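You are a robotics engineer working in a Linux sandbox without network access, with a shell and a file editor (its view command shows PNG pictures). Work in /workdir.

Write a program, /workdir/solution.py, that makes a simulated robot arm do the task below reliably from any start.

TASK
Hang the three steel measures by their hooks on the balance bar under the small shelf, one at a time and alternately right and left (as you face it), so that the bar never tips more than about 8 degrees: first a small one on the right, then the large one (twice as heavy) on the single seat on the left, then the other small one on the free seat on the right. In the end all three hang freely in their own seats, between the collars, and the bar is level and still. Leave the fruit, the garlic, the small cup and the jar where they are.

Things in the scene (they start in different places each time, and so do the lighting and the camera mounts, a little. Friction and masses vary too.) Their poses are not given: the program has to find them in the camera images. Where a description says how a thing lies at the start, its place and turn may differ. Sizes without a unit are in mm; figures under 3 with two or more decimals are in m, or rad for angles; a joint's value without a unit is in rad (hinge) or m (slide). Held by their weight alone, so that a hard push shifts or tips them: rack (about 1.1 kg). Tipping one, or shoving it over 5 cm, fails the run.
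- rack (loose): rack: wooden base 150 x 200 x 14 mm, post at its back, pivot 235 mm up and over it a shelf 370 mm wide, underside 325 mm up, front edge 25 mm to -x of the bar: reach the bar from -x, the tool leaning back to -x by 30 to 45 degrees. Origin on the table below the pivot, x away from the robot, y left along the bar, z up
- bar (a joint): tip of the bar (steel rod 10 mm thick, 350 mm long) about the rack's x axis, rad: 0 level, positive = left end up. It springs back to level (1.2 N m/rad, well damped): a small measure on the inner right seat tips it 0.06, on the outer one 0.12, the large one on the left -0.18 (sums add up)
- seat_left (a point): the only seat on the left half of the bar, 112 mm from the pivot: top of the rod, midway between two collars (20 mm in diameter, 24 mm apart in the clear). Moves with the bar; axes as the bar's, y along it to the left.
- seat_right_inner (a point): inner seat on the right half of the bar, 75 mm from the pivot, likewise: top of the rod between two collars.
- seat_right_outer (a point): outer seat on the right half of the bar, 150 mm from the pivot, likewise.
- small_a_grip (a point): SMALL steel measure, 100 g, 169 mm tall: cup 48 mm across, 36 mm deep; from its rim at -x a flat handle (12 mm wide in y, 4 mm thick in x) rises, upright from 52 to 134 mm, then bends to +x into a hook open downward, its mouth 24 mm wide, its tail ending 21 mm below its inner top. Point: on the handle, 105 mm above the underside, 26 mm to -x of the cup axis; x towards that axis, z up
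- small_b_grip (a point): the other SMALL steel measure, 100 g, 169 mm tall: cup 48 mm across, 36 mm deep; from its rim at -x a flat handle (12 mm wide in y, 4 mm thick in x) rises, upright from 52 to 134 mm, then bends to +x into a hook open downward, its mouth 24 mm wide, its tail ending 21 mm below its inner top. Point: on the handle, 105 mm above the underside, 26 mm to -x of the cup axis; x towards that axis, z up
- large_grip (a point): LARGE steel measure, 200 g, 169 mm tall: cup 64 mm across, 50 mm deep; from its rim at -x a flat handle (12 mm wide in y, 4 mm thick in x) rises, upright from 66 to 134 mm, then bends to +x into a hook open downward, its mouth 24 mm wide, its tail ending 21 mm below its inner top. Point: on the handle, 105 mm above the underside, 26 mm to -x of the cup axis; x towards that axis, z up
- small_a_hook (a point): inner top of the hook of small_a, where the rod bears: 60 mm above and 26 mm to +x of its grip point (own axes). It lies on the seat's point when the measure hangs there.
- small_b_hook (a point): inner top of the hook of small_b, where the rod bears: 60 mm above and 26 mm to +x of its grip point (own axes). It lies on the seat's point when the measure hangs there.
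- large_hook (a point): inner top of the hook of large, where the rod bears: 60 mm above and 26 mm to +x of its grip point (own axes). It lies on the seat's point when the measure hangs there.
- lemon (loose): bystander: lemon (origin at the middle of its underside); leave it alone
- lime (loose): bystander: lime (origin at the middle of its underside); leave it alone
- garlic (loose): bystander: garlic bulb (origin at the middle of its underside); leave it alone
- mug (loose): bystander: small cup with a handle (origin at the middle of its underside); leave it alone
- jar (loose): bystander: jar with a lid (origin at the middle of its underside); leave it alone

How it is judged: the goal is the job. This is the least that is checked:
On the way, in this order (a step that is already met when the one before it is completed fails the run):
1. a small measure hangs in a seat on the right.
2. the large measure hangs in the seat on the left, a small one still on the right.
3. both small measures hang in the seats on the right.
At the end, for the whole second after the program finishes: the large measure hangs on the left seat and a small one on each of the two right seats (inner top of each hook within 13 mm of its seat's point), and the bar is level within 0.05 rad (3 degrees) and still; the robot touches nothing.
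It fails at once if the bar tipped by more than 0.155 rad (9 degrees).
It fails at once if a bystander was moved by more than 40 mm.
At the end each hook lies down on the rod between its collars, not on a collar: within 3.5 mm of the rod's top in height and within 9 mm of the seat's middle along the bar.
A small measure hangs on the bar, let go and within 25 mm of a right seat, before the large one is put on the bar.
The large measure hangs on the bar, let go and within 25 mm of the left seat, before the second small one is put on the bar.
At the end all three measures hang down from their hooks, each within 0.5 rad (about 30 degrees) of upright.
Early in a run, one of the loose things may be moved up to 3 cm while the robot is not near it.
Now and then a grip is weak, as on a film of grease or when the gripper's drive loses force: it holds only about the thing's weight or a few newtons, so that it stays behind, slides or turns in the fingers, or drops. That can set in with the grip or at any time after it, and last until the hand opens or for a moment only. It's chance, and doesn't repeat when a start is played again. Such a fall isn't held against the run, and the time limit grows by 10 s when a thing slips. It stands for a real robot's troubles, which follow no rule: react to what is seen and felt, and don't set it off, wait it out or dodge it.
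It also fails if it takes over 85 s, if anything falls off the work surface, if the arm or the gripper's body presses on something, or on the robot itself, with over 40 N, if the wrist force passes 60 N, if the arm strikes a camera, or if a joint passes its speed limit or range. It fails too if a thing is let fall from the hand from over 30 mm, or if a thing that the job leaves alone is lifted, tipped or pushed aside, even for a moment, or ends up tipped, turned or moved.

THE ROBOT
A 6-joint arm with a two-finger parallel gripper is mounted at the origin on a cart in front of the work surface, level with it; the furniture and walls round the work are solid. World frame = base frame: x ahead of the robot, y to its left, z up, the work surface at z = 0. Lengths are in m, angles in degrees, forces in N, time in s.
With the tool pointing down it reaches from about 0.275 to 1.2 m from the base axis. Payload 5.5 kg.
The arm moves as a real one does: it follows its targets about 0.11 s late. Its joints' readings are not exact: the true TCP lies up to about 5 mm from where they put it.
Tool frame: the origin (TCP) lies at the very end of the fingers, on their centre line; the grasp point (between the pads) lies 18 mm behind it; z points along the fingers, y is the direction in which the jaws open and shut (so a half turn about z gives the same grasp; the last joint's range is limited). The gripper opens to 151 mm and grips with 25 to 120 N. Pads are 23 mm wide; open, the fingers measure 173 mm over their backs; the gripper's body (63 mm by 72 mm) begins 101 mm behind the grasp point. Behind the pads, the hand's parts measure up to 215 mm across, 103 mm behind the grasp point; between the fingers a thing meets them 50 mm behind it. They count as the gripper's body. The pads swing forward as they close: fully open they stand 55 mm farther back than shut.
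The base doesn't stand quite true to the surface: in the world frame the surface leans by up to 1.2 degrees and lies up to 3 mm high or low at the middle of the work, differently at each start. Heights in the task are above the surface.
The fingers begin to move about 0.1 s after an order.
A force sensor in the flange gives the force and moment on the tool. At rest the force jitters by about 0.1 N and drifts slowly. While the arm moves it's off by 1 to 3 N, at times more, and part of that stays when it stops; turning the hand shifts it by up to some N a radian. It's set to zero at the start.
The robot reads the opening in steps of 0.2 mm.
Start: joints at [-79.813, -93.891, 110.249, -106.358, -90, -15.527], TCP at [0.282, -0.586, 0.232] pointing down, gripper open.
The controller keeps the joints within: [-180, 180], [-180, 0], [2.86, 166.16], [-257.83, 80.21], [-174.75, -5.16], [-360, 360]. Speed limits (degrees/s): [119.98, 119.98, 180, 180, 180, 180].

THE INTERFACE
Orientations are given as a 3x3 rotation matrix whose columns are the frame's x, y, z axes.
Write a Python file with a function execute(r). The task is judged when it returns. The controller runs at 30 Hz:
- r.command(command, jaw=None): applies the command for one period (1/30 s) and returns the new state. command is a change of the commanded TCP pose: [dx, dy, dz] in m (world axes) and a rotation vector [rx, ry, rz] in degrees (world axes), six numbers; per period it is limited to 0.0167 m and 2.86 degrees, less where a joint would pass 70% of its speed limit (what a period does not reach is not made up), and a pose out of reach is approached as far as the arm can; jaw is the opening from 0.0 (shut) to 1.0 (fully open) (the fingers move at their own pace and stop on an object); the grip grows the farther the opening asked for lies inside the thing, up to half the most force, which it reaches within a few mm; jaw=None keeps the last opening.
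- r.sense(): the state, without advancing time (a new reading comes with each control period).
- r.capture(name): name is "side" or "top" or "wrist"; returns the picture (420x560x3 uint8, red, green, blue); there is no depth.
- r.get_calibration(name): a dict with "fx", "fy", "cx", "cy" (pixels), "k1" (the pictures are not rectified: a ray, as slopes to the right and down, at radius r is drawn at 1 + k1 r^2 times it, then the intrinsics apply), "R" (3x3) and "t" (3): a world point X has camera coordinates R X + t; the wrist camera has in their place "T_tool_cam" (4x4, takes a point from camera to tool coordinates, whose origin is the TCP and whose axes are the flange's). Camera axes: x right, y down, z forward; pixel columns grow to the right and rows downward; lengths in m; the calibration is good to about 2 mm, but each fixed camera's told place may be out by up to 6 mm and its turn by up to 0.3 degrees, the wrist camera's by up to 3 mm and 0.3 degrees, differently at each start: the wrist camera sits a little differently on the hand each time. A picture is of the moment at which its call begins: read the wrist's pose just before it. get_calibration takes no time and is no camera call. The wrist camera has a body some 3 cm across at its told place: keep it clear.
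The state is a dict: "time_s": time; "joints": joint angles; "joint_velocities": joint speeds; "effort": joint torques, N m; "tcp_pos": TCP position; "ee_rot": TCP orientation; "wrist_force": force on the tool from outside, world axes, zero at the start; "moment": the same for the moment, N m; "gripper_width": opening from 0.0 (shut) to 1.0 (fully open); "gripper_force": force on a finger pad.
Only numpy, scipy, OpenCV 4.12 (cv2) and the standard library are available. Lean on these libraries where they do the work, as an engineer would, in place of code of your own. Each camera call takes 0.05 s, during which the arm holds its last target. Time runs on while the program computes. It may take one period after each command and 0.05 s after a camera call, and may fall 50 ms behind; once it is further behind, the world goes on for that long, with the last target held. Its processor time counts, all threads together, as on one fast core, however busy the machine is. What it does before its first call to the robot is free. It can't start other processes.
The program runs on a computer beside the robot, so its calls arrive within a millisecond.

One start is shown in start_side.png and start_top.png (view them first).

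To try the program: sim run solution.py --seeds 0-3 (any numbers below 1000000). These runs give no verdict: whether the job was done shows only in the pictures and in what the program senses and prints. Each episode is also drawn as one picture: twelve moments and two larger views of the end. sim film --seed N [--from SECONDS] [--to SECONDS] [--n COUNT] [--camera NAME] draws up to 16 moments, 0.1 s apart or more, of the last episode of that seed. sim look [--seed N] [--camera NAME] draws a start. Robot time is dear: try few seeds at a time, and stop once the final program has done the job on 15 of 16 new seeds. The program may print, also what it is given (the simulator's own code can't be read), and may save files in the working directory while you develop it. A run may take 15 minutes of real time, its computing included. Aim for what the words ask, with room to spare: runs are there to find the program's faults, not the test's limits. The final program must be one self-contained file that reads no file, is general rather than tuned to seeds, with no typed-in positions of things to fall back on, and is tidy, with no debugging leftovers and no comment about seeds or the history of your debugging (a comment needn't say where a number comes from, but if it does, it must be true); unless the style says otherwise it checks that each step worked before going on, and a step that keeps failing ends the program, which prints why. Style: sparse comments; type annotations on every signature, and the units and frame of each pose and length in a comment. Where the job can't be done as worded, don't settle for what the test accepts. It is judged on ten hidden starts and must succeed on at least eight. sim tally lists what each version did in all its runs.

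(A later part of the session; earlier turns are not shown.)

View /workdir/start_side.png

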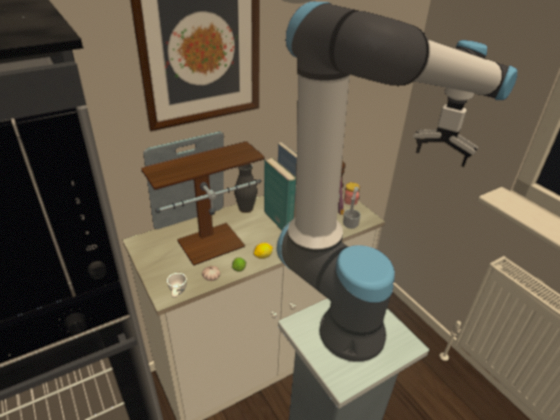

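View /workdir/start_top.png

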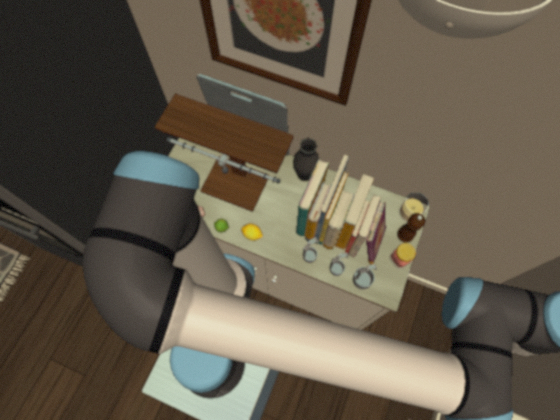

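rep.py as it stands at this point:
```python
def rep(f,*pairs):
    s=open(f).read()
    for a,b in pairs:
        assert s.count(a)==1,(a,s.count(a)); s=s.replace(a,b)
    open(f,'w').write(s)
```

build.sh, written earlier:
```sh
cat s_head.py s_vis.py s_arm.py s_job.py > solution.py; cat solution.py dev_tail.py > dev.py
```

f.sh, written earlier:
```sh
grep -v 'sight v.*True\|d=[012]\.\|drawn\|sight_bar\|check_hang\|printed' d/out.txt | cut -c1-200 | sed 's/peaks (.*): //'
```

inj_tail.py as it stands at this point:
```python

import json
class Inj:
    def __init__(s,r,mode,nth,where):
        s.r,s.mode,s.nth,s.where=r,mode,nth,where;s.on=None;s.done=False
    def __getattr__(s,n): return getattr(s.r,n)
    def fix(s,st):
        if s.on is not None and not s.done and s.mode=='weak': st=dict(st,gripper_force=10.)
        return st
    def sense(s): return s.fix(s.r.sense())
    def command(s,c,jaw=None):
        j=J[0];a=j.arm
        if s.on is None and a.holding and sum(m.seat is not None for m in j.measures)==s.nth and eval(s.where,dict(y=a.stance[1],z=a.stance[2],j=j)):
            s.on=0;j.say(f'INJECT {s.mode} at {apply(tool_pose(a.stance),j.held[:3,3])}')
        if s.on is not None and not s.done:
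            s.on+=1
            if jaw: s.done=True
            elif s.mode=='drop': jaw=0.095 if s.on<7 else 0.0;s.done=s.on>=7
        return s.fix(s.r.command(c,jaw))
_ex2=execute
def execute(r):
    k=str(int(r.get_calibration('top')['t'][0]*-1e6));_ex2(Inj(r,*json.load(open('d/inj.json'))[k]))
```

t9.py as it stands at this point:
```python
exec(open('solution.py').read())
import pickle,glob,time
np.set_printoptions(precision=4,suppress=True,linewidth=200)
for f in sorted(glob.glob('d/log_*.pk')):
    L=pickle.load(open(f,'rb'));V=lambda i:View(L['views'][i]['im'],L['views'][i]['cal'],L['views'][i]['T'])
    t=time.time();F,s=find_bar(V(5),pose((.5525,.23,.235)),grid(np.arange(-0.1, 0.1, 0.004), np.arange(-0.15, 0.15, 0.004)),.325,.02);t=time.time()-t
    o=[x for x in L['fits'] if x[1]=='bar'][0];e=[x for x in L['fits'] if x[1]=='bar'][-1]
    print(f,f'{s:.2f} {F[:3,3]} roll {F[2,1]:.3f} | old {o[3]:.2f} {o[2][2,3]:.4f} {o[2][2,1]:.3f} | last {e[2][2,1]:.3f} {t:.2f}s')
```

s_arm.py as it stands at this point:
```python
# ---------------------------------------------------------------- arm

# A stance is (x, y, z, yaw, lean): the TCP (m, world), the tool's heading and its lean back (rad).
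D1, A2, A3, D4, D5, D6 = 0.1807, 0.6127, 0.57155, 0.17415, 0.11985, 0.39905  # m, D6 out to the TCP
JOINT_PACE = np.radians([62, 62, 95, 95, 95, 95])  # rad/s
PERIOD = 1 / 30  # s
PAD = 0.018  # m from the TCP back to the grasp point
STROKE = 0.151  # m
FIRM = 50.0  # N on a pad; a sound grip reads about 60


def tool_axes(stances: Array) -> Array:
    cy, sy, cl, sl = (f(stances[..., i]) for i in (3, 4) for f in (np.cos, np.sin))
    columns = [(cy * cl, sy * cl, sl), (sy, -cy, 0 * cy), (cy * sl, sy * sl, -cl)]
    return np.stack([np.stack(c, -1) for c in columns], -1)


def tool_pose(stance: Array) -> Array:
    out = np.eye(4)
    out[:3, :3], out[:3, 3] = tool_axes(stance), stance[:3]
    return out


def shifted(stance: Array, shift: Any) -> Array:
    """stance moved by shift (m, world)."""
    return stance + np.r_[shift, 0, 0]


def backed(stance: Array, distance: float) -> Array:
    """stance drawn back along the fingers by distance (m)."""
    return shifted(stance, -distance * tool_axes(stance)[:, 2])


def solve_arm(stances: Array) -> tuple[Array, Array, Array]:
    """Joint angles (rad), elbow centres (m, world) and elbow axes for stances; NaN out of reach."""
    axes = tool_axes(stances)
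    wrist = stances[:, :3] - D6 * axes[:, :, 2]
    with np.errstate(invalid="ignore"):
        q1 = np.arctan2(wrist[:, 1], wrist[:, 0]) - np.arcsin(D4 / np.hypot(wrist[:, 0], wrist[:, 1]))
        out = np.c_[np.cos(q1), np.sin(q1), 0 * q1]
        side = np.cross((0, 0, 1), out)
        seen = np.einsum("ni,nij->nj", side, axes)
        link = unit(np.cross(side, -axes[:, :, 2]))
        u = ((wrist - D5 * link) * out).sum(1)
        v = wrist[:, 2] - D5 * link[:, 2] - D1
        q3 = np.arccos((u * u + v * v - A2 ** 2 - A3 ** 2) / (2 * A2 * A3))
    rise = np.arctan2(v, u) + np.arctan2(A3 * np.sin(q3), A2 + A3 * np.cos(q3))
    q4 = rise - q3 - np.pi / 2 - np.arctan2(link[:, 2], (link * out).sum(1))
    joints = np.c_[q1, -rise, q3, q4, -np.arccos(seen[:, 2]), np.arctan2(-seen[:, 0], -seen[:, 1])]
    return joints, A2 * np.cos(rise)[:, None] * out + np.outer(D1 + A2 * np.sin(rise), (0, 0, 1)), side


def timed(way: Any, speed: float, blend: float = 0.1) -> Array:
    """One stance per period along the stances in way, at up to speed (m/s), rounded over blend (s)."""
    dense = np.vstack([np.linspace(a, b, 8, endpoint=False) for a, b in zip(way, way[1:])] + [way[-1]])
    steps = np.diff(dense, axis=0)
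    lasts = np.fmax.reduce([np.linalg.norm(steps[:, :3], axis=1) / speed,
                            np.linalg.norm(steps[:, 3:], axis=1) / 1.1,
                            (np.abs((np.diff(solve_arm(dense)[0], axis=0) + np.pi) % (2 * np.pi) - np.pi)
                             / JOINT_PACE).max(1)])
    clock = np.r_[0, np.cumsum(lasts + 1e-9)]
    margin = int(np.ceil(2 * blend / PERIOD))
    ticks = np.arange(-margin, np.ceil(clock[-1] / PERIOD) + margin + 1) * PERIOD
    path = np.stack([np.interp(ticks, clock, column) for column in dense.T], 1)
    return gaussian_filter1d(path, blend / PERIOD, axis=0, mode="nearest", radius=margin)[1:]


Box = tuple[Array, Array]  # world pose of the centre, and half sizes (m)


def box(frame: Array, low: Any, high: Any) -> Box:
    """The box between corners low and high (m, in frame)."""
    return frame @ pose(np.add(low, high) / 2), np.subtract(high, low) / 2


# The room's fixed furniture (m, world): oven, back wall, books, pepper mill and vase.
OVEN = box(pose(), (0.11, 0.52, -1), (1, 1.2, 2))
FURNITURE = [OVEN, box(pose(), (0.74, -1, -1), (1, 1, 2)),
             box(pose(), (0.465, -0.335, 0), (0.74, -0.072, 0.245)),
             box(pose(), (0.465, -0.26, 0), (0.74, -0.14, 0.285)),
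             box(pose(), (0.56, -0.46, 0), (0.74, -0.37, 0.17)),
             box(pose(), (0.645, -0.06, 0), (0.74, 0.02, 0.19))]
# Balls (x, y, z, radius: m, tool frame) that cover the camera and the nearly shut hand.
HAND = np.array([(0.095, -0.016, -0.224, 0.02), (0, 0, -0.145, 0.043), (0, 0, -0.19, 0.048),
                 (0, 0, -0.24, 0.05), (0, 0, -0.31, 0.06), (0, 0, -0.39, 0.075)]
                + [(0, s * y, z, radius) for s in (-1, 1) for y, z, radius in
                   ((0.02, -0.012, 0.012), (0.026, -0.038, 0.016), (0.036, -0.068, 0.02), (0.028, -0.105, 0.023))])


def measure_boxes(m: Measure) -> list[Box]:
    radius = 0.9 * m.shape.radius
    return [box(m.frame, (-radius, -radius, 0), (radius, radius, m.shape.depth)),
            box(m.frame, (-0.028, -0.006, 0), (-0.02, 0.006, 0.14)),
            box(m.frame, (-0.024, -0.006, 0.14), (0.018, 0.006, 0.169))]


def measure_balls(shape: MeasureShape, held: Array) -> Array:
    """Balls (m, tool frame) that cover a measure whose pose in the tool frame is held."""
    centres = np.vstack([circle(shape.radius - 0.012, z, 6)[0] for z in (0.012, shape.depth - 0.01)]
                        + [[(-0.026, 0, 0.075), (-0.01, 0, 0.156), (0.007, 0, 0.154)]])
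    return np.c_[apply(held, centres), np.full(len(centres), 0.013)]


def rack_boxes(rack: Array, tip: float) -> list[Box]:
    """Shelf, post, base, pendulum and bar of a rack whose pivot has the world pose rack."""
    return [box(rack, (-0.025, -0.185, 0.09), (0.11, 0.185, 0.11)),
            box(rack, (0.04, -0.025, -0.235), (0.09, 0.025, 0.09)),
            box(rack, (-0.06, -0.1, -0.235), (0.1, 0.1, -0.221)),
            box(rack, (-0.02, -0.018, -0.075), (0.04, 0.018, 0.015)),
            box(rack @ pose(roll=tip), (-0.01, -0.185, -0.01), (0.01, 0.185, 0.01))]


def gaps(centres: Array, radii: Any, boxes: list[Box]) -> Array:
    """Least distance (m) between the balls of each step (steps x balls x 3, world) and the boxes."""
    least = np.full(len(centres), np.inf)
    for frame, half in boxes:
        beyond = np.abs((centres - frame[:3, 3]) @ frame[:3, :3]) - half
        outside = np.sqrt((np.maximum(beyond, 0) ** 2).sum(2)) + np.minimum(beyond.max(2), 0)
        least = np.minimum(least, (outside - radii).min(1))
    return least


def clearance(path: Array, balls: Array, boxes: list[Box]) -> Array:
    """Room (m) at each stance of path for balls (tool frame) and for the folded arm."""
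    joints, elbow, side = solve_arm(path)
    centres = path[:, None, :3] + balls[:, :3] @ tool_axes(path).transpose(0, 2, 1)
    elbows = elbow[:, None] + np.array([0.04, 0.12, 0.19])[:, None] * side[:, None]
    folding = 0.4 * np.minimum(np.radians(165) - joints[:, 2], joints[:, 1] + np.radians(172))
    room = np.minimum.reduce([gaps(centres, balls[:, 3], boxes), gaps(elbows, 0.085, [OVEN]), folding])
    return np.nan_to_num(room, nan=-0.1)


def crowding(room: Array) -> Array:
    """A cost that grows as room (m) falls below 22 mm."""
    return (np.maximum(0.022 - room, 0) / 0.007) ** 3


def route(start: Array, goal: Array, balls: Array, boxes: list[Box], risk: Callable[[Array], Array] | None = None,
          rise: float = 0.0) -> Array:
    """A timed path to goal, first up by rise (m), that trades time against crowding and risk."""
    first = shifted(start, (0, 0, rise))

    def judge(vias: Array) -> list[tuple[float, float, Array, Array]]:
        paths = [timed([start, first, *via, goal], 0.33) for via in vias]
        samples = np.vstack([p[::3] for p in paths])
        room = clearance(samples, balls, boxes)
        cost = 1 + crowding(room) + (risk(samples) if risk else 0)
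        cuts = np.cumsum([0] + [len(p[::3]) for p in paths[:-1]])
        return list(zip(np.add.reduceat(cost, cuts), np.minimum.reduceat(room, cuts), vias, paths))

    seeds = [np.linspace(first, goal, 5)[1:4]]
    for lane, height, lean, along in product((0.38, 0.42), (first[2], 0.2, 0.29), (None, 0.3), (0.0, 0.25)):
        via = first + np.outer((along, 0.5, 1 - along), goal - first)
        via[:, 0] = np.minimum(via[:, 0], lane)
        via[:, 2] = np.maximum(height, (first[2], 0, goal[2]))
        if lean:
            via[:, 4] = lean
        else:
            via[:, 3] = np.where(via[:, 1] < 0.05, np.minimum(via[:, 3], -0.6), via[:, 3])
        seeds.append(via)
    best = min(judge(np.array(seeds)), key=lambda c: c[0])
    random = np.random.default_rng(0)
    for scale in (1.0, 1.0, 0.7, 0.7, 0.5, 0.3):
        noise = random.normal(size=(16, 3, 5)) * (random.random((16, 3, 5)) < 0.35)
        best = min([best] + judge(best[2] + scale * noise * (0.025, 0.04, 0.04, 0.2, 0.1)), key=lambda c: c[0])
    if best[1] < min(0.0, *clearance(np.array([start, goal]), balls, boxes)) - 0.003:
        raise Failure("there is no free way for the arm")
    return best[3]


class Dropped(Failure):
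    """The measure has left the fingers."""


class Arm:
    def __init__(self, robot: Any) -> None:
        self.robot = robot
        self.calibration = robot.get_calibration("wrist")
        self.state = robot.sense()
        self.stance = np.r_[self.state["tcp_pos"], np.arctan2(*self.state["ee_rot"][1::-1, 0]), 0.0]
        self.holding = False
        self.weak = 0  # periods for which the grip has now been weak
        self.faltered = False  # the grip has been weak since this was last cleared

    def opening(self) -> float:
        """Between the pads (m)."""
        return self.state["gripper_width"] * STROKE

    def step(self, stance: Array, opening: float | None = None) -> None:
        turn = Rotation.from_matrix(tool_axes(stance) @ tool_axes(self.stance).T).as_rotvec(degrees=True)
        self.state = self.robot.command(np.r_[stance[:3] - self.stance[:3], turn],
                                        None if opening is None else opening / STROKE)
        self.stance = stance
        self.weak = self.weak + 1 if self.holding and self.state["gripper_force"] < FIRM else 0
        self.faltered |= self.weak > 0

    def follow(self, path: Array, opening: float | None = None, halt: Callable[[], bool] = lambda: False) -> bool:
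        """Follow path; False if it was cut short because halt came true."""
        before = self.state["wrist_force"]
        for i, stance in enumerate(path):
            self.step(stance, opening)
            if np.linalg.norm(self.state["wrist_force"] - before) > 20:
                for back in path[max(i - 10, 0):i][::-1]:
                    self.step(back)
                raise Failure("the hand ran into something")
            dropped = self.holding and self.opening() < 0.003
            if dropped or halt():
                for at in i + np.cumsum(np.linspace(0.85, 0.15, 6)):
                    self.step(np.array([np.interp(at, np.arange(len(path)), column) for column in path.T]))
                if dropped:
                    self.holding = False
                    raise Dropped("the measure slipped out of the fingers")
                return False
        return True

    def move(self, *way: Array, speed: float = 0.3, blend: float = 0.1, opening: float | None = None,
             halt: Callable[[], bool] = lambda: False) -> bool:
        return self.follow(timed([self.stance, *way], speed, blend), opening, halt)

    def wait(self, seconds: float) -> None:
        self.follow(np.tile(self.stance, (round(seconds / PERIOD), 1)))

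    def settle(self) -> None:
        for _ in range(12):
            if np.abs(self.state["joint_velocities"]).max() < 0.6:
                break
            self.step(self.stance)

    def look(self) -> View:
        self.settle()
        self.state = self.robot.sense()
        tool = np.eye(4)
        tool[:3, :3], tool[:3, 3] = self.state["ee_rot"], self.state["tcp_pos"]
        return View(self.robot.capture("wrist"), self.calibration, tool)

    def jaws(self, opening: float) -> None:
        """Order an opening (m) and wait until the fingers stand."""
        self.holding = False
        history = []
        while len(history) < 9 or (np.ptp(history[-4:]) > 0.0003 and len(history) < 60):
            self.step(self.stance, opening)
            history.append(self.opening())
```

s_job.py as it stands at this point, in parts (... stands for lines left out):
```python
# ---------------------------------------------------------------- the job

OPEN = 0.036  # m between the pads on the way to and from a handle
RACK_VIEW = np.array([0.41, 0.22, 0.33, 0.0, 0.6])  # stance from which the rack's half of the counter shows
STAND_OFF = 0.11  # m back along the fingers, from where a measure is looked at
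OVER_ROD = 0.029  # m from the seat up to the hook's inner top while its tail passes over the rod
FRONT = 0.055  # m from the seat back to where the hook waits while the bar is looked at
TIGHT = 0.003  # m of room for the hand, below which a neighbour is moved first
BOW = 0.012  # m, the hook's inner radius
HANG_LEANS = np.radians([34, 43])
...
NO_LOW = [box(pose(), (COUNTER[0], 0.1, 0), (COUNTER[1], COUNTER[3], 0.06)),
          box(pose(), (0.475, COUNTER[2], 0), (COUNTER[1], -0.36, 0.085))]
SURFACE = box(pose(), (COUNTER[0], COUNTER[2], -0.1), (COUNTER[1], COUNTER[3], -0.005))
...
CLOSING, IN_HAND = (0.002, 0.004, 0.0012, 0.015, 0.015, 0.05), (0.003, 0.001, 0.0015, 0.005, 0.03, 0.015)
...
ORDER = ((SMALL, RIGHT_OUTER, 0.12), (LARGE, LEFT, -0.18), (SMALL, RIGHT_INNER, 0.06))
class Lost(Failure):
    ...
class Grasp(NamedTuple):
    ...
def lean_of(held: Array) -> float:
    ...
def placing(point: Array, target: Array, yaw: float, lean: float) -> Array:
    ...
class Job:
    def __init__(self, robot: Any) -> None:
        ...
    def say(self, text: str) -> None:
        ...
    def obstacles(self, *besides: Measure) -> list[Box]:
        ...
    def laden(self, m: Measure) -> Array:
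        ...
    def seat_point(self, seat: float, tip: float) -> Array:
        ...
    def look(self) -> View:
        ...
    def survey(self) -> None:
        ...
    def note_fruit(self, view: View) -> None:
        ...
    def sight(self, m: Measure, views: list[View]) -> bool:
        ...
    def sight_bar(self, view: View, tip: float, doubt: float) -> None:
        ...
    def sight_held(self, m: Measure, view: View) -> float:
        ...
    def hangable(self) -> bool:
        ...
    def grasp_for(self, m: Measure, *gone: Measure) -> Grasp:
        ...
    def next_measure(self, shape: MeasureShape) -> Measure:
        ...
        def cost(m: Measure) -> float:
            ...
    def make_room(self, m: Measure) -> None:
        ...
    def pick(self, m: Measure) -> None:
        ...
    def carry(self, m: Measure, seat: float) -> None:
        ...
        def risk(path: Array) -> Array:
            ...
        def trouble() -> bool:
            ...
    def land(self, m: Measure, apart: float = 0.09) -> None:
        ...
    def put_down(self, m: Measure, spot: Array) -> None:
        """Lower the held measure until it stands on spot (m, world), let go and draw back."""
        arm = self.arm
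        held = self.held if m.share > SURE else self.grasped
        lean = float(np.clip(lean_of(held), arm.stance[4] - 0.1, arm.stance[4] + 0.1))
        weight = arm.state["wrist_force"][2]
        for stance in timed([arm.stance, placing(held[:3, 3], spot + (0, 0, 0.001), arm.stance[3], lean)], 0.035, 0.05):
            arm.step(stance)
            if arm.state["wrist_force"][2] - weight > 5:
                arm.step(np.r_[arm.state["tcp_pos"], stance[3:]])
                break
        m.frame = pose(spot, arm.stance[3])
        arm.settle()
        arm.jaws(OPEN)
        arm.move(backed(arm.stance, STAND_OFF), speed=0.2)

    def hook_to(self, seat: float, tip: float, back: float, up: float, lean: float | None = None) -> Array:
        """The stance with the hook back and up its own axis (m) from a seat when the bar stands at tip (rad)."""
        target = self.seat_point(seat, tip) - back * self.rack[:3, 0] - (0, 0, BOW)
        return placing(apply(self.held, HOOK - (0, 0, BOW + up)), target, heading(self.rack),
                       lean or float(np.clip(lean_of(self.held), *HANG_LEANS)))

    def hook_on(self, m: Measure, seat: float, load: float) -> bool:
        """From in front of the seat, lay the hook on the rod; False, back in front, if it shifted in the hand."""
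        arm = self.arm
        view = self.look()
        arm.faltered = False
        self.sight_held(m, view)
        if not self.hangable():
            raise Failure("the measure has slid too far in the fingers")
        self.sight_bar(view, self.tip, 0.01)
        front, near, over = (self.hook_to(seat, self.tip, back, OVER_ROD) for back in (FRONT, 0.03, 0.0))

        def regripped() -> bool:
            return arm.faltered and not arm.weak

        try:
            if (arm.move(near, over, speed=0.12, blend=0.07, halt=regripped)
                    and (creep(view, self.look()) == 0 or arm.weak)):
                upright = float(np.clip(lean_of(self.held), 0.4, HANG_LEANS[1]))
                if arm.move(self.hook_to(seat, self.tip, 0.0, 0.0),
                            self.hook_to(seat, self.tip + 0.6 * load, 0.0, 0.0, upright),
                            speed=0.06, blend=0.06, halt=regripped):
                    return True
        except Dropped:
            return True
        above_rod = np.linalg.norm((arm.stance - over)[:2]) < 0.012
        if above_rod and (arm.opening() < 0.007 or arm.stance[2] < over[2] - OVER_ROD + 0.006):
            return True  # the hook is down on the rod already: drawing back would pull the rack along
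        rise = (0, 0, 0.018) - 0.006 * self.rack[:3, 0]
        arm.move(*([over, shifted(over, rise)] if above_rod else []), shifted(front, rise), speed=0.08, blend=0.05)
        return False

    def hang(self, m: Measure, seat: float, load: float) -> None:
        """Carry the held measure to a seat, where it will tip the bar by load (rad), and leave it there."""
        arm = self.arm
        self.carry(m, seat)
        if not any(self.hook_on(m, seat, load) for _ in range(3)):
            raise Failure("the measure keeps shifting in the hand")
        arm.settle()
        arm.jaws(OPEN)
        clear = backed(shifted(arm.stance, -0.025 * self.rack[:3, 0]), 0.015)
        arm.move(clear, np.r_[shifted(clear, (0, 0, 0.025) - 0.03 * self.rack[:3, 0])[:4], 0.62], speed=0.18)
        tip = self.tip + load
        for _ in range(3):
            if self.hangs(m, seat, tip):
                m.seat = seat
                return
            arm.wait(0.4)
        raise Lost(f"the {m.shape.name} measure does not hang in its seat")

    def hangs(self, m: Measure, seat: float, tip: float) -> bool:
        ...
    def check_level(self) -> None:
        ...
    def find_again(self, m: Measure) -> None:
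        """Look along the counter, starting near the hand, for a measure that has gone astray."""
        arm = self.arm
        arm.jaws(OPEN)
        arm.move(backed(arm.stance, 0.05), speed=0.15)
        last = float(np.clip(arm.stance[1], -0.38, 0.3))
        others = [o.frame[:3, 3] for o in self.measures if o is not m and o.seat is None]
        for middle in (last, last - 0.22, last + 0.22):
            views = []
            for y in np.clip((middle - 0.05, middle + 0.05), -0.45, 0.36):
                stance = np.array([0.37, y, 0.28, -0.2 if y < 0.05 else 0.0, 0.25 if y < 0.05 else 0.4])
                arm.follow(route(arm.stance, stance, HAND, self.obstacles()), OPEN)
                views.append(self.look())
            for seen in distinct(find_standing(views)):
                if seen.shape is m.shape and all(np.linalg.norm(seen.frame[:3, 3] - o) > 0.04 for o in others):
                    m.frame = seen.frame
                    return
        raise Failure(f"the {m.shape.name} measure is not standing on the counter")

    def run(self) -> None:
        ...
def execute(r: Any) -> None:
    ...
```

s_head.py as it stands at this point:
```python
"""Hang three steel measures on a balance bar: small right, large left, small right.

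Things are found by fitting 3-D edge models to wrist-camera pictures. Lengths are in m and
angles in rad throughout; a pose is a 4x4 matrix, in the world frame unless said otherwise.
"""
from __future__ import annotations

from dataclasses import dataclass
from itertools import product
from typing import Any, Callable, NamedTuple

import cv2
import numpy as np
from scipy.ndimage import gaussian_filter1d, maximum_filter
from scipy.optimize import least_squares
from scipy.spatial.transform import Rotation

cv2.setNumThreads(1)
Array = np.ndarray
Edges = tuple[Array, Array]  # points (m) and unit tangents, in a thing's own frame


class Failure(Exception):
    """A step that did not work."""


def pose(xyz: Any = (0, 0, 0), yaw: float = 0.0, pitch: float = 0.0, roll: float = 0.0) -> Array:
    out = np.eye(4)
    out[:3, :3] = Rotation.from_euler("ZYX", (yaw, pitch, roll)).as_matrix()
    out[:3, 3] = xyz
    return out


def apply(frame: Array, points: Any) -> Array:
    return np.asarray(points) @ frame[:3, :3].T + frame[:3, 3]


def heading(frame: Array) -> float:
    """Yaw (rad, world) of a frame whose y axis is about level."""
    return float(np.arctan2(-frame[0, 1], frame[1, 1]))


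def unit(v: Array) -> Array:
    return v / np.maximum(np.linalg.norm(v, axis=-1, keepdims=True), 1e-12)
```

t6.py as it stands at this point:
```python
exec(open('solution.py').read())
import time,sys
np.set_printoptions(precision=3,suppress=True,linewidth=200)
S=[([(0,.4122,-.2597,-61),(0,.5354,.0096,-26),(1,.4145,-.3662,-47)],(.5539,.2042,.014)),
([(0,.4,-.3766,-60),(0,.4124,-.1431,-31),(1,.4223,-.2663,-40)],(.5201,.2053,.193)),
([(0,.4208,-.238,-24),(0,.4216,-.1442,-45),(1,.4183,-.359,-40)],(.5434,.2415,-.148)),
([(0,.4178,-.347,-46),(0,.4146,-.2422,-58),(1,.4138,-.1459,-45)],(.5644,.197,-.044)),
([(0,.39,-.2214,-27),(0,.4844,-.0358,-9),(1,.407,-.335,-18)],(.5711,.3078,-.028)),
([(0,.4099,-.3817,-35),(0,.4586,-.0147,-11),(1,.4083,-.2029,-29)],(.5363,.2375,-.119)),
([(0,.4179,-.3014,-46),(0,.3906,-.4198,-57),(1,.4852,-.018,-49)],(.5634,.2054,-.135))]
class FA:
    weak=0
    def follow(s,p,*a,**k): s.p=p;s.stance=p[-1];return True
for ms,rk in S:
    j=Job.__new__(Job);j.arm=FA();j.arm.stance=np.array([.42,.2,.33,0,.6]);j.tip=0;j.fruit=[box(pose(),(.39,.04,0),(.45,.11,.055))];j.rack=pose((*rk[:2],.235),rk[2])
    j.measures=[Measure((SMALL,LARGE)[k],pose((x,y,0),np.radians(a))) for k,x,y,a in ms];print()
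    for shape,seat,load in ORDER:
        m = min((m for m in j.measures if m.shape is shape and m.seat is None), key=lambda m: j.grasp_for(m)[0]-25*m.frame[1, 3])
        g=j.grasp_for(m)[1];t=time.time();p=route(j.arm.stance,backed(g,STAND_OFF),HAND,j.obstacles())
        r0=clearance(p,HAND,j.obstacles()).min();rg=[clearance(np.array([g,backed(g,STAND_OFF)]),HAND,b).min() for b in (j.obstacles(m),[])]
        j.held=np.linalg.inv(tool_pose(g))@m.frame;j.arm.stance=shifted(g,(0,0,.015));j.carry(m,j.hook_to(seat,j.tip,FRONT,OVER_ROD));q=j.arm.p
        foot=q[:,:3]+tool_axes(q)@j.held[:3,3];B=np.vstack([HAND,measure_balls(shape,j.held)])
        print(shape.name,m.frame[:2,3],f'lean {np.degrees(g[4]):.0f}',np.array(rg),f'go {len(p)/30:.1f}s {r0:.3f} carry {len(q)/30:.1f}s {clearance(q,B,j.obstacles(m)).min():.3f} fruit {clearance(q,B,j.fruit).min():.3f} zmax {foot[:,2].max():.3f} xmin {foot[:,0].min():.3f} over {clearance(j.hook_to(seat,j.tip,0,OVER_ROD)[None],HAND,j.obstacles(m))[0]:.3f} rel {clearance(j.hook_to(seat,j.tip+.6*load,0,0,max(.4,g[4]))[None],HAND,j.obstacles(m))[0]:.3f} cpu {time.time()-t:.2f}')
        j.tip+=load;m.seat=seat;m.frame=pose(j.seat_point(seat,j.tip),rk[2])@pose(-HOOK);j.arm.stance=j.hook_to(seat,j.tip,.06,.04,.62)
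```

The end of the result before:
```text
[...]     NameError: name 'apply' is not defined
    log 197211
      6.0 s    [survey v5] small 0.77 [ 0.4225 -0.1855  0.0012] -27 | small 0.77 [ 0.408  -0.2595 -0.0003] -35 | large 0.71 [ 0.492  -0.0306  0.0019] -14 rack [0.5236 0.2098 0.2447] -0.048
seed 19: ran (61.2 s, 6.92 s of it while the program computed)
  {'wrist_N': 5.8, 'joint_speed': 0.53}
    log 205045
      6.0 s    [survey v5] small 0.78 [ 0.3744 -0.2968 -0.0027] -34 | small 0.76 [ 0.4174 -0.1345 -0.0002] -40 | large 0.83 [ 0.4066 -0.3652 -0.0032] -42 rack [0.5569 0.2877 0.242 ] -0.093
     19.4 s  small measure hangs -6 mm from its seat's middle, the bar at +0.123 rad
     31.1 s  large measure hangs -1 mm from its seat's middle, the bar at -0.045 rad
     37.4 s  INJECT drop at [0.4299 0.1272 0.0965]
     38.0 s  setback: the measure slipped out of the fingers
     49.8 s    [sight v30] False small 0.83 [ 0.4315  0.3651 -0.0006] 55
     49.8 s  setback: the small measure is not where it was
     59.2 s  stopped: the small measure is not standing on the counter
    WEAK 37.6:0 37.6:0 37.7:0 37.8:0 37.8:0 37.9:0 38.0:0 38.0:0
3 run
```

```bash
cd /workdir; python3 - <<'E'
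exec(open('solution.py').read())
import pickle,glob
np.set_printoptions(precision=3,suppress=True,linewidth=200)
def el(p):
    j,e,s=solve_arm(p);E=e[:,None]+np.array([.04,.12,.19])[:,None]*s[:,None];return gaps(E,.085,[OVEN]),E[:,2],np.degrees(j)
import os;print(os.path.getmtime('d/log_212554.pk')-os.path.getmtime('d/inj.json'))
L=pickle.load(open('d/log_212554.pk','rb'))
for s,c,h in L['st'][-24::2]:
    c=np.r_[s['tcp_pos'],c[3:]];g,E,j=el(c[None]);print(round(s['time_s'],2),c,g,E,j[0,:3],s['effort'][:3])
for f in glob.glob('d/log_*.pk'):
    p=np.array([c for s,c,h in pickle.load(open(f,'rb'))['st']]);g,E,j=el(p);print(f,g.min().round(3),E[g.argmin()],j[:,2].max().round(),j[:,1].min().round())
E
```

```text
24.41866970062256
18.82 [ 0.397 -0.145  0.139 -0.6    0.691] [0.065] [[-0.04   0.625  0.318]] [ -68.71  -167.083  160.865] [ -0.414  46.895 -48.35 ]
18.88 [ 0.397 -0.146  0.139 -0.6    0.691] [0.065] [[-0.04   0.625  0.318]] [ -68.7   -167.07   160.865] [ -0.099  47.512 -48.408]
18.95 [ 0.397 -0.145  0.139 -0.6    0.691] [0.065] [[-0.04   0.626  0.317]] [ -68.731 -167.112  160.874] [ -0.136  47.202 -49.647]
19.02 [ 0.397 -0.145  0.139 -0.6    0.691] [0.064] [[-0.039  0.626  0.317]] [ -68.742 -167.134  160.883] [ -0.065  47.229 -49.672]
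19.08 [ 0.397 -0.145  0.139 -0.6    0.691] [0.064] [[-0.039  0.626  0.317]] [ -68.744 -167.135  160.884] [ -0.053  47.248 -49.539]
19.15 [ 0.397 -0.145  0.139 -0.6    0.691] [0.064] [[-0.039  0.626  0.317]] [ -68.744 -167.136  160.884] [ -0.052  47.246 -49.561]
19.22 [ 0.397 -0.145  0.139 -0.6    0.691] [0.064] [[-0.039  0.626  0.317]] [ -68.743 -167.136  160.884] [ -0.06   47.253 -49.533]
19.28 [ 0.397 -0.145  0.139 -0.6    0.691] [0.064] [[-0.039  0.626  0.317]] [ -68.764 -167.15   160.881] [ -1.031  45.455 -49.785]
19.35 [ 0.397 -0.145  0.139 -0.6    0.691] [0.064] [[-0.039  0.626  0.316]] [ -68.816 -167.243  160.863] [ -5.665  39.926 -50.5  ]
19.42 [ 0.397 -0.145  0.14  -0.6    0.691] [0.061] [[-0.036  0.627  0.312]] [ -69.087 -167.643  160.753] [-14.449  30.281 -51.926]
19.48 [ 0.395 -0.144  0.142 -0.6    0.691] [0.053] [[-0.028  0.63   0.3  ]] [ -69.913 -168.773  160.45 ] [-29.501  17.605 -53.718]
19.55 [ 0.392 -0.142  0.146 -0.6    0.691] [0.033] [[-0.008  0.634  0.275]] [ -71.881 -171.134  159.763] [-54.522  10.234 -54.907]
d/log_200770.pk 0.031 [0.046 0.423 0.661] 160.0 -142.0
d/log_198355.pk -0.022 [0.065 0.476 0.606] 161.0 -164.0
d/log_210778.pk 0.011 [0.016 0.499 0.583] 162.0 -169.0
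d/log_197211.pk 0.037 [-0.012  0.587  0.438] 158.0 -155.0
d/log_205045.pk 0.013 [0.058 0.437 0.647] 163.0 -161.0
d/log_207943.pk 0.03 [0.029 0.438 0.648] 158.0 -154.0
d/log_213800.pk 0.026 [-0.     0.506  0.575] 162.0 -164.0
d/log_212554.pk nan [nan nan nan] nan nan
d/log_220215.pk 0.015 [0.01  0.61  0.379] 161.0 -161.0
d/log_204221.pk 0.062 [0.02  0.404 0.679] 162.0 -163.0
d/log_225974.pk 0.017 [0.097 0.418 0.657] 163.0 -152.0
d/log_199155.pk 0.062 [0.02  0.404 0.679] 148.0 -141.0
d/log_202889.pk 0.017 [0.124 0.418 0.651] 160.0 -168.0
d/log_202455.pk 0.031 [0.063 0.414 0.667] 160.0 -151.0
d/log_211814.pk -0.025 [0.05  0.558 0.494] 157.0 -149.0
d/log_198124.pk 0.015 [0.034 0.454 0.632] 161.0 -164.0
d/log_190973.pk 0.015 [0.044 0.445 0.641] 162.0 -153.0
d/log_234956.pk 0.012 [0.181 0.423 0.627] 161.0 -165.0
d/log_217616.pk 0.059 [-0.034  0.616  0.355] 160.0 -164.0
d/log_208915.pk 0.014 [0.014 0.495 0.589] 156.0 -152.0
d/log_235210.pk 0.02 [0.016 0.474 0.613] 158.0 -144.0
```

```bash
cd /workdir; python3 - <<'E'
from rep import rep
s=open('s_arm.py').read()
i=s.index("def clearance(");j=s.index("def crowding(")
s=s[:i]+'''def arm_room(path: Array) -> Array:
    """Room (m) at each stance between elbow and oven, and before the arm folds or meets its base axis."""
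    joints, elbow, side = solve_arm(path)
    elbows = elbow[:, None] + np.array([0.04, 0.12, 0.19])[:, None] * side[:, None]
    folding = 0.4 * np.minimum(np.radians(165) - joints[:, 2], joints[:, 1] + np.radians(172))
    off_axis = np.linalg.norm((path[:, :3] - D6 * tool_axes(path)[:, :, 2])[:, :2], axis=1) - D4 - 0.012
    return np.nan_to_num(np.minimum.reduce([gaps(elbows, 0.085, [OVEN]), folding, off_axis]), nan=-0.1)


def clearance(path: Array, balls: Array, boxes: list[Box]) -> Array:
    """Room (m) at each stance of path for balls (tool frame) and for the arm."""
    centres = path[:, None, :3] + balls[:, :3] @ tool_axes(path).transpose(0, 2, 1)
    return np.minimum(gaps(centres, balls[:, 3], boxes), arm_room(path))


def eased(stance_at: Callable[[float], Array], lean: float) -> Array:
    """The stance at lean (rad), or at as much less as it takes to give the arm room."""
    options = np.array([stance_at(lean - less) for less in np.arange(0, 0.3, 0.02)])
    return options[np.minimum(arm_room(options), 0.015).argmax()]


'''+s[j:]
open('s_arm.py','w').write(s)
rep('s_arm.py',('''        before = self.state["wrist_force"]
''','''        room = arm_room(path)
        if room.min() < min(0.0, room[0]) - 0.003:
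            raise Failure("the arm has no room for this move")
        before = self.state["wrist_force"]
'''),
('''    def wait(self''','''    def withdraw(self, distance: float) -> None:
        """Open the hand and draw it back by distance (m)."""
        self.jaws(OPEN)
        here = self.stance
        self.move(eased(lambda lean: backed(np.r_[here[:4], lean], distance), here[4]), speed=0.2)

    def wait(self'''),
("FIRM = ","OPEN = 0.036  # m between the pads on the way to and from a handle\nFIRM = "))
rep('s_job.py',("OPEN = 0.036  # m between the pads on the way to and from a handle\n",""),
('''        weight = arm.state["wrist_force"][2]
        for stance in timed([arm.stance, placing(held[:3, 3], spot + (0, 0, 0.001), arm.stance[3], lean)], 0.035, 0.05):
''','''        goal = eased(partial(placing, held[:3, 3], spot + (0, 0, 0.001), arm.stance[3]), lean)
        weight = arm.state["wrist_force"][2]
        for stance in timed([arm.stance, goal], 0.035, 0.05):
'''),
('''        arm.jaws(OPEN)
        arm.move(backed(arm.stance, STAND_OFF), speed=0.2)
''','''        arm.withdraw(STAND_OFF)
'''),
('''        arm.jaws(OPEN)
        arm.move(backed(arm.stance, 0.05), speed=0.15)
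''','''        arm.withdraw(0.05)
'''),
('''        return placing(apply(self.held, HOOK - (0, 0, BOW + up)), target, heading(self.rack),
                       lean or''','''        return eased(partial(placing, apply(self.held, HOOK - (0, 0, BOW + up)), target, heading(self.rack)),
                     lean or'''),
('''        arm.move(clear, np.r_[shifted(clear, (0, 0, 0.025) - 0.03 * self.rack[:3, 0])[:4], 0.62], speed=0.18)
''','''        away = clear[:3] + (0, 0, 0.025) - 0.03 * self.rack[:3, 0]
        arm.move(clear, eased(partial(placing, np.zeros(3), away, clear[3]), 0.62), speed=0.18)
'''),
("shifted(front, rise), speed","shifted(front, (0, 0, rise[2])), speed"),
("if seen.shape is m.shape and all(np.linalg.norm(seen.frame[:3, 3] - o) > 0.04 for o in others):","known = any(np.linalg.norm(seen.frame[:3, 3] - o) < 0.04 for o in others)\n                if seen.shape is m.shape and seen.share > 0.62 and not known:"),
)
rep('s_head.py',("from itertools","from functools import partial\nfrom itertools"))
rep('inj_tail.py',("eval(s.where,dict","eval(s.where,globals(),dict"))
rep('t6.py',("j.grasp_for(m)[1]","j.grasp_for(m).stance"),("min((m for m in j.measures if m.shape is shape and m.seat is None), key=lambda m: j.grasp_for(m)[0]-25*m.frame[1, 3])","j.next_measure(shape)"),("j.carry(m,j.hook_to(seat,j.tip,FRONT,OVER_ROD))","j.carry(m,seat)"),
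("(.5634,.2054,-.135))]","(.5634,.2054,-.135)),\n([(0,.411,-.33,-27),(0,.4015,-.2466,-32),(1,.4694,-.028,-14)],(.475,.19,-.05)),([(0,.411,-.33,-10),(0,.39,-.15,-20),(1,.41,-.24,-14)],(.49,.18,.2))]"),("cpu {time","front {np.degrees(q[-1,4]):.0f} {arm_room(q[-1:])[0]:.3f} cpu {time"))
E
sh build.sh; python3 t6.py; sim run inj.py --seeds 15,17 > d/out.txt; sh f.sh
```

```text

small [0.535 0.01 ] lean 36 [0.032 0.061] go 1.1s 0.056 carry 1.0s 0.020 fruit 0.037 zmax 0.104 xmin 0.501 over 0.012 rel 0.028 front 36 0.070 cpu 0.19
large [ 0.414 -0.366] lean 20 [0.012 0.059] go 1.7s 0.023 carry 3.1s 0.012 fruit 0.035 zmax 0.197 xmin 0.396 over 0.006 rel 0.013 front 34 0.165 cpu 0.29
small [ 0.412 -0.26 ] lean 36 [0.028 0.038] go 2.0s 0.041 carry 1.9s 0.015 fruit 0.015 zmax 0.108 xmin 0.394 over 0.011 rel 0.020 front 36 0.094 cpu 0.23

small [ 0.412 -0.143] lean 26 [0.02 0.02] go 1.7s 0.020 carry 1.4s 0.018 fruit 0.018 zmax 0.105 xmin 0.398 over 0.008 rel 0.019 front 34 0.077 cpu 0.20
large [ 0.422 -0.266] lean 28 [0.029 0.029] go 1.3s 0.021 carry 2.3s 0.010 fruit 0.016 zmax 0.118 xmin 0.399 over 0.009 rel 0.020 front 34 0.129 cpu 0.24
small [ 0.4   -0.377] lean 36 [0.042 0.05 ] go 2.3s 0.043 carry 2.2s 0.018 fruit 0.054 zmax 0.178 xmin 0.400 over 0.011 rel 0.020 front 36 0.060 cpu 0.26

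small [ 0.422 -0.144] lean 34 [0.023 0.023] go 1.4s 0.033 carry 1.4s 0.019 fruit 0.024 zmax 0.104 xmin 0.397 over 0.011 rel 0.026 front 34 0.082 cpu 0.21
large [ 0.418 -0.359] lean 24 [0.014 0.014] go 1.9s 0.014 carry 3.4s 0.018 fruit 0.052 zmax 0.192 xmin 0.397 over 0.007 rel 0.016 front 34 0.208 cpu 0.31
small [ 0.421 -0.238] lean 18 [0.028 0.028] go 2.3s 0.028 carry 1.9s 0.016 fruit 0.016 zmax 0.113 xmin 0.399 over 0.005 rel 0.010 front 34 0.117 cpu 0.24

small [ 0.418 -0.347] lean 20 [0.011 0.056] go 2.1s 0.035 carry 2.6s 0.011 fruit 0.037 zmax 0.191 xmin 0.397 over 0.006 rel 0.015 front 34 0.090 cpu 0.26
large [ 0.414 -0.146] lean 34 [0.02 0.02] go 1.1s 0.026 carry 2.0s 0.018 fruit 0.018 zmax 0.117 xmin 0.412 over 0.010 rel 0.025 front 34 0.176 cpu 0.22
small [ 0.415 -0.242] lean 36 [0.029 0.033] go 1.9s 0.044 carry 1.8s 0.021 fruit 0.021 zmax 0.109 xmin 0.397 over 0.011 rel 0.020 front 36 0.100 cpu 0.23

small [ 0.484 -0.036] lean 32 [0.009 0.016] go 1.5s 0.016 carry 1.2s 0.009 fruit 0.025 zmax 0.104 xmin 0.484 over 0.011 rel 0.025 front 34 0.115 cpu 0.20
large [ 0.407 -0.335] lean 26 [0.014 0.014] go 2.3s 0.014 carry 3.5s 0.018 fruit 0.038 zmax 0.206 xmin 0.401 over 0.008 rel 0.019 front 34 0.228 cpu 0.31
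small [ 0.39  -0.221] lean 16 [0.02 0.02] go 2.5s 0.017 carry 2.1s 0.018 fruit 0.018 zmax 0.115 xmin 0.390 over 0.005 rel 0.009 front 34 0.139 cpu 0.25

small [ 0.459 -0.015] lean 28 [0.023 0.023] go 1.3s 0.023 carry 1.1s 0.019 fruit 0.019 zmax 0.107 xmin 0.410 over 0.009 rel 0.021 front 34 0.074 cpu 0.18
large [ 0.408 -0.203] lean 22 [0.029 0.029] go 1.4s 0.029 carry 2.3s 0.022 fruit 0.031 zmax 0.120 xmin 0.407 over 0.007 rel 0.014 front 34 0.198 cpu 0.23
small [ 0.41  -0.382] lean 26 [0.016 0.016] go 2.8s 0.016 carry 2.3s 0.019 fruit 0.020 zmax 0.112 xmin 0.403 over 0.008 rel 0.015 front 34 0.112 cpu 0.26

small [ 0.418 -0.301] lean 32 [0.017 0.017] go 1.9s 0.017 carry 1.8s 0.014 fruit 0.014 zmax 0.104 xmin 0.387 over 0.011 rel 0.025 front 34 0.084 cpu 0.21
large [ 0.485 -0.018] lean 36 [0.019 0.083] go 1.1s 0.042 carry 1.8s 0.012 fruit 0.012 zmax 0.117 xmin 0.437 over 0.010 rel 0.027 front 36 0.189 cpu 0.20
small [ 0.391 -0.42 ] lean 30 [0.016 0.016] go 2.6s 0.016 carry 2.3s 0.020 fruit 0.045 zmax 0.109 xmin 0.391 over 0.010 rel 0.017 front 34 0.115 cpu 0.26

small [ 0.402 -0.247] lean 18 [0.025 0.025] go 1.9s 0.024 carry 1.5s 0.019 fruit 0.019 zmax 0.107 xmin 0.397 over 0.006 rel 0.013 front 31 0.019 cpu 0.20
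large [ 0.469 -0.028] lean 32 [0.   0.01] go 1.1s 0.010 carry 1.9s 0.000 fruit 0.015 zmax 0.118 xmin 0.391 over 0.011 rel 0.024 front 34 0.148 cpu 0.20
small [ 0.411 -0.33 ] lean 20 [0.018 0.018] go 2.6s 0.018 carry 2.1s 0.017 fruit 0.027 zmax 0.112 xmin 0.396 over 0.006 rel 0.011 front 34 0.038 cpu 0.25

small [ 0.39 -0.15] lean 18 [0.041 0.041] go 1.7s 0.030 carry 1.4s 0.020 fruit 0.020 zmax 0.109 xmin 0.390 over 0.006 rel 0.013 front 34 0.053 cpu 0.19
large [ 0.41 -0.24] lean 14 [0.031 0.031] go 1.2s 0.027 carry 2.2s 0.018 fruit 0.023 zmax 0.125 xmin 0.403 over 0.004 rel 0.009 front 34 0.110 cpu 0.21
small [ 0.411 -0.33 ] lean 36 [0.016 0.016] go 2.9s 0.016 carry 1.9s 0.017 fruit 0.017 zmax 0.108 xmin 0.374 over 0.011 rel 0.020 front 36 0.025 cpu 0.24
seed 15: ran (61.37 s, 4.85 s of it while the program computed)
  {'wrist_N': 10.59, 'joint_speed': 0.53}
    log 212554
      6.0 s    [survey v5] small 0.83 [ 0.4109 -0.3299 -0.0043] -27 | small 0.79 [ 0.4015 -0.2466 -0.0056] -32 | large 0.71 [ 0.4694 -0.028  -0.0018] -14 rack [0.4941 0.1982 0.2394] -0.044
     14.1 s  INJECT drop at [ 0.3999 -0.1006  0.0585]
     14.9 s    [sight_held v10] 0.50 d=78.1 grip [-36.7  -2.2   9.5] lean 43.4/28 F 61 w 4.9
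     14.9 s  setback: the grip gave way on the way to the bar
     16.9 s    [sight_held v11] 0.40 d=55.0 grip [-19.7  -2.6  35.4] lean 20.5/43 F 63 w 4.9
     20.6 s    [sight v12] False small 0.40 [ 0.42   -0.12   -0.0021] -34
     20.6 s  setback: the small measure is not where it was
     32.9 s  small measure hangs -0 mm from its seat's middle, the bar at +0.115 rad
     42.0 s  large measure hangs +1 mm from its seat's middle, the bar at -0.064 rad
     48.7 s  setback: the grip gave way on lifting
     57.6 s  small measure hangs +1 mm from its seat's middle, the bar at -0.013 rad
     60.0 s  the bar stands at -0.012 rad, within 0.001
     60.0 s  done
    WEAK 14.2:0 14.3:0 46.6:19 46.8:5 46.9:5 47.1:5 47.2:5 47.3:5
seed 17: ran (48.68 s, 3.98 s of it while the program computed)
  {'wrist_N': 5.24, 'joint_speed': 0.52}
    log 197211
      6.0 s    [survey v5] small 0.77 [ 0.4225 -0.1855  0.0012] -27 | small 0.77 [ 0.408  -0.2595 -0.0003] -35 | large 0.71 [ 0.492  -0.0306  0.0019] -14 rack [0.5236 0.2098 0.2447] -0.048
     17.4 s  INJECT drop at [0.5316 0.0598 0.0849]
     19.5 s  small measure hangs -1 mm from its seat's middle, the bar at +0.121 rad
     22.9 s    [sight_held v17] 0.74 d=31.7 grip [ -0.8  -1.2 -16.2] lean 50.5/34 F 41 w 9.5
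     25.1 s  setback: the grip gave way on lifting
     34.3 s  large measure hangs -0 mm from its seat's middle, the bar at -0.052 rad
     45.0 s  small measure hangs -2 mm from its seat's middle, the bar at -0.003 rad
     47.3 s  the bar stands at -0.001 rad, within 0.001
     47.3 s  done
    WEAK 17.5:0 17.7:0 22.7:45 22.9:41 23.2:48 23.3:48 23.5:49 23.7:48
2 run
```

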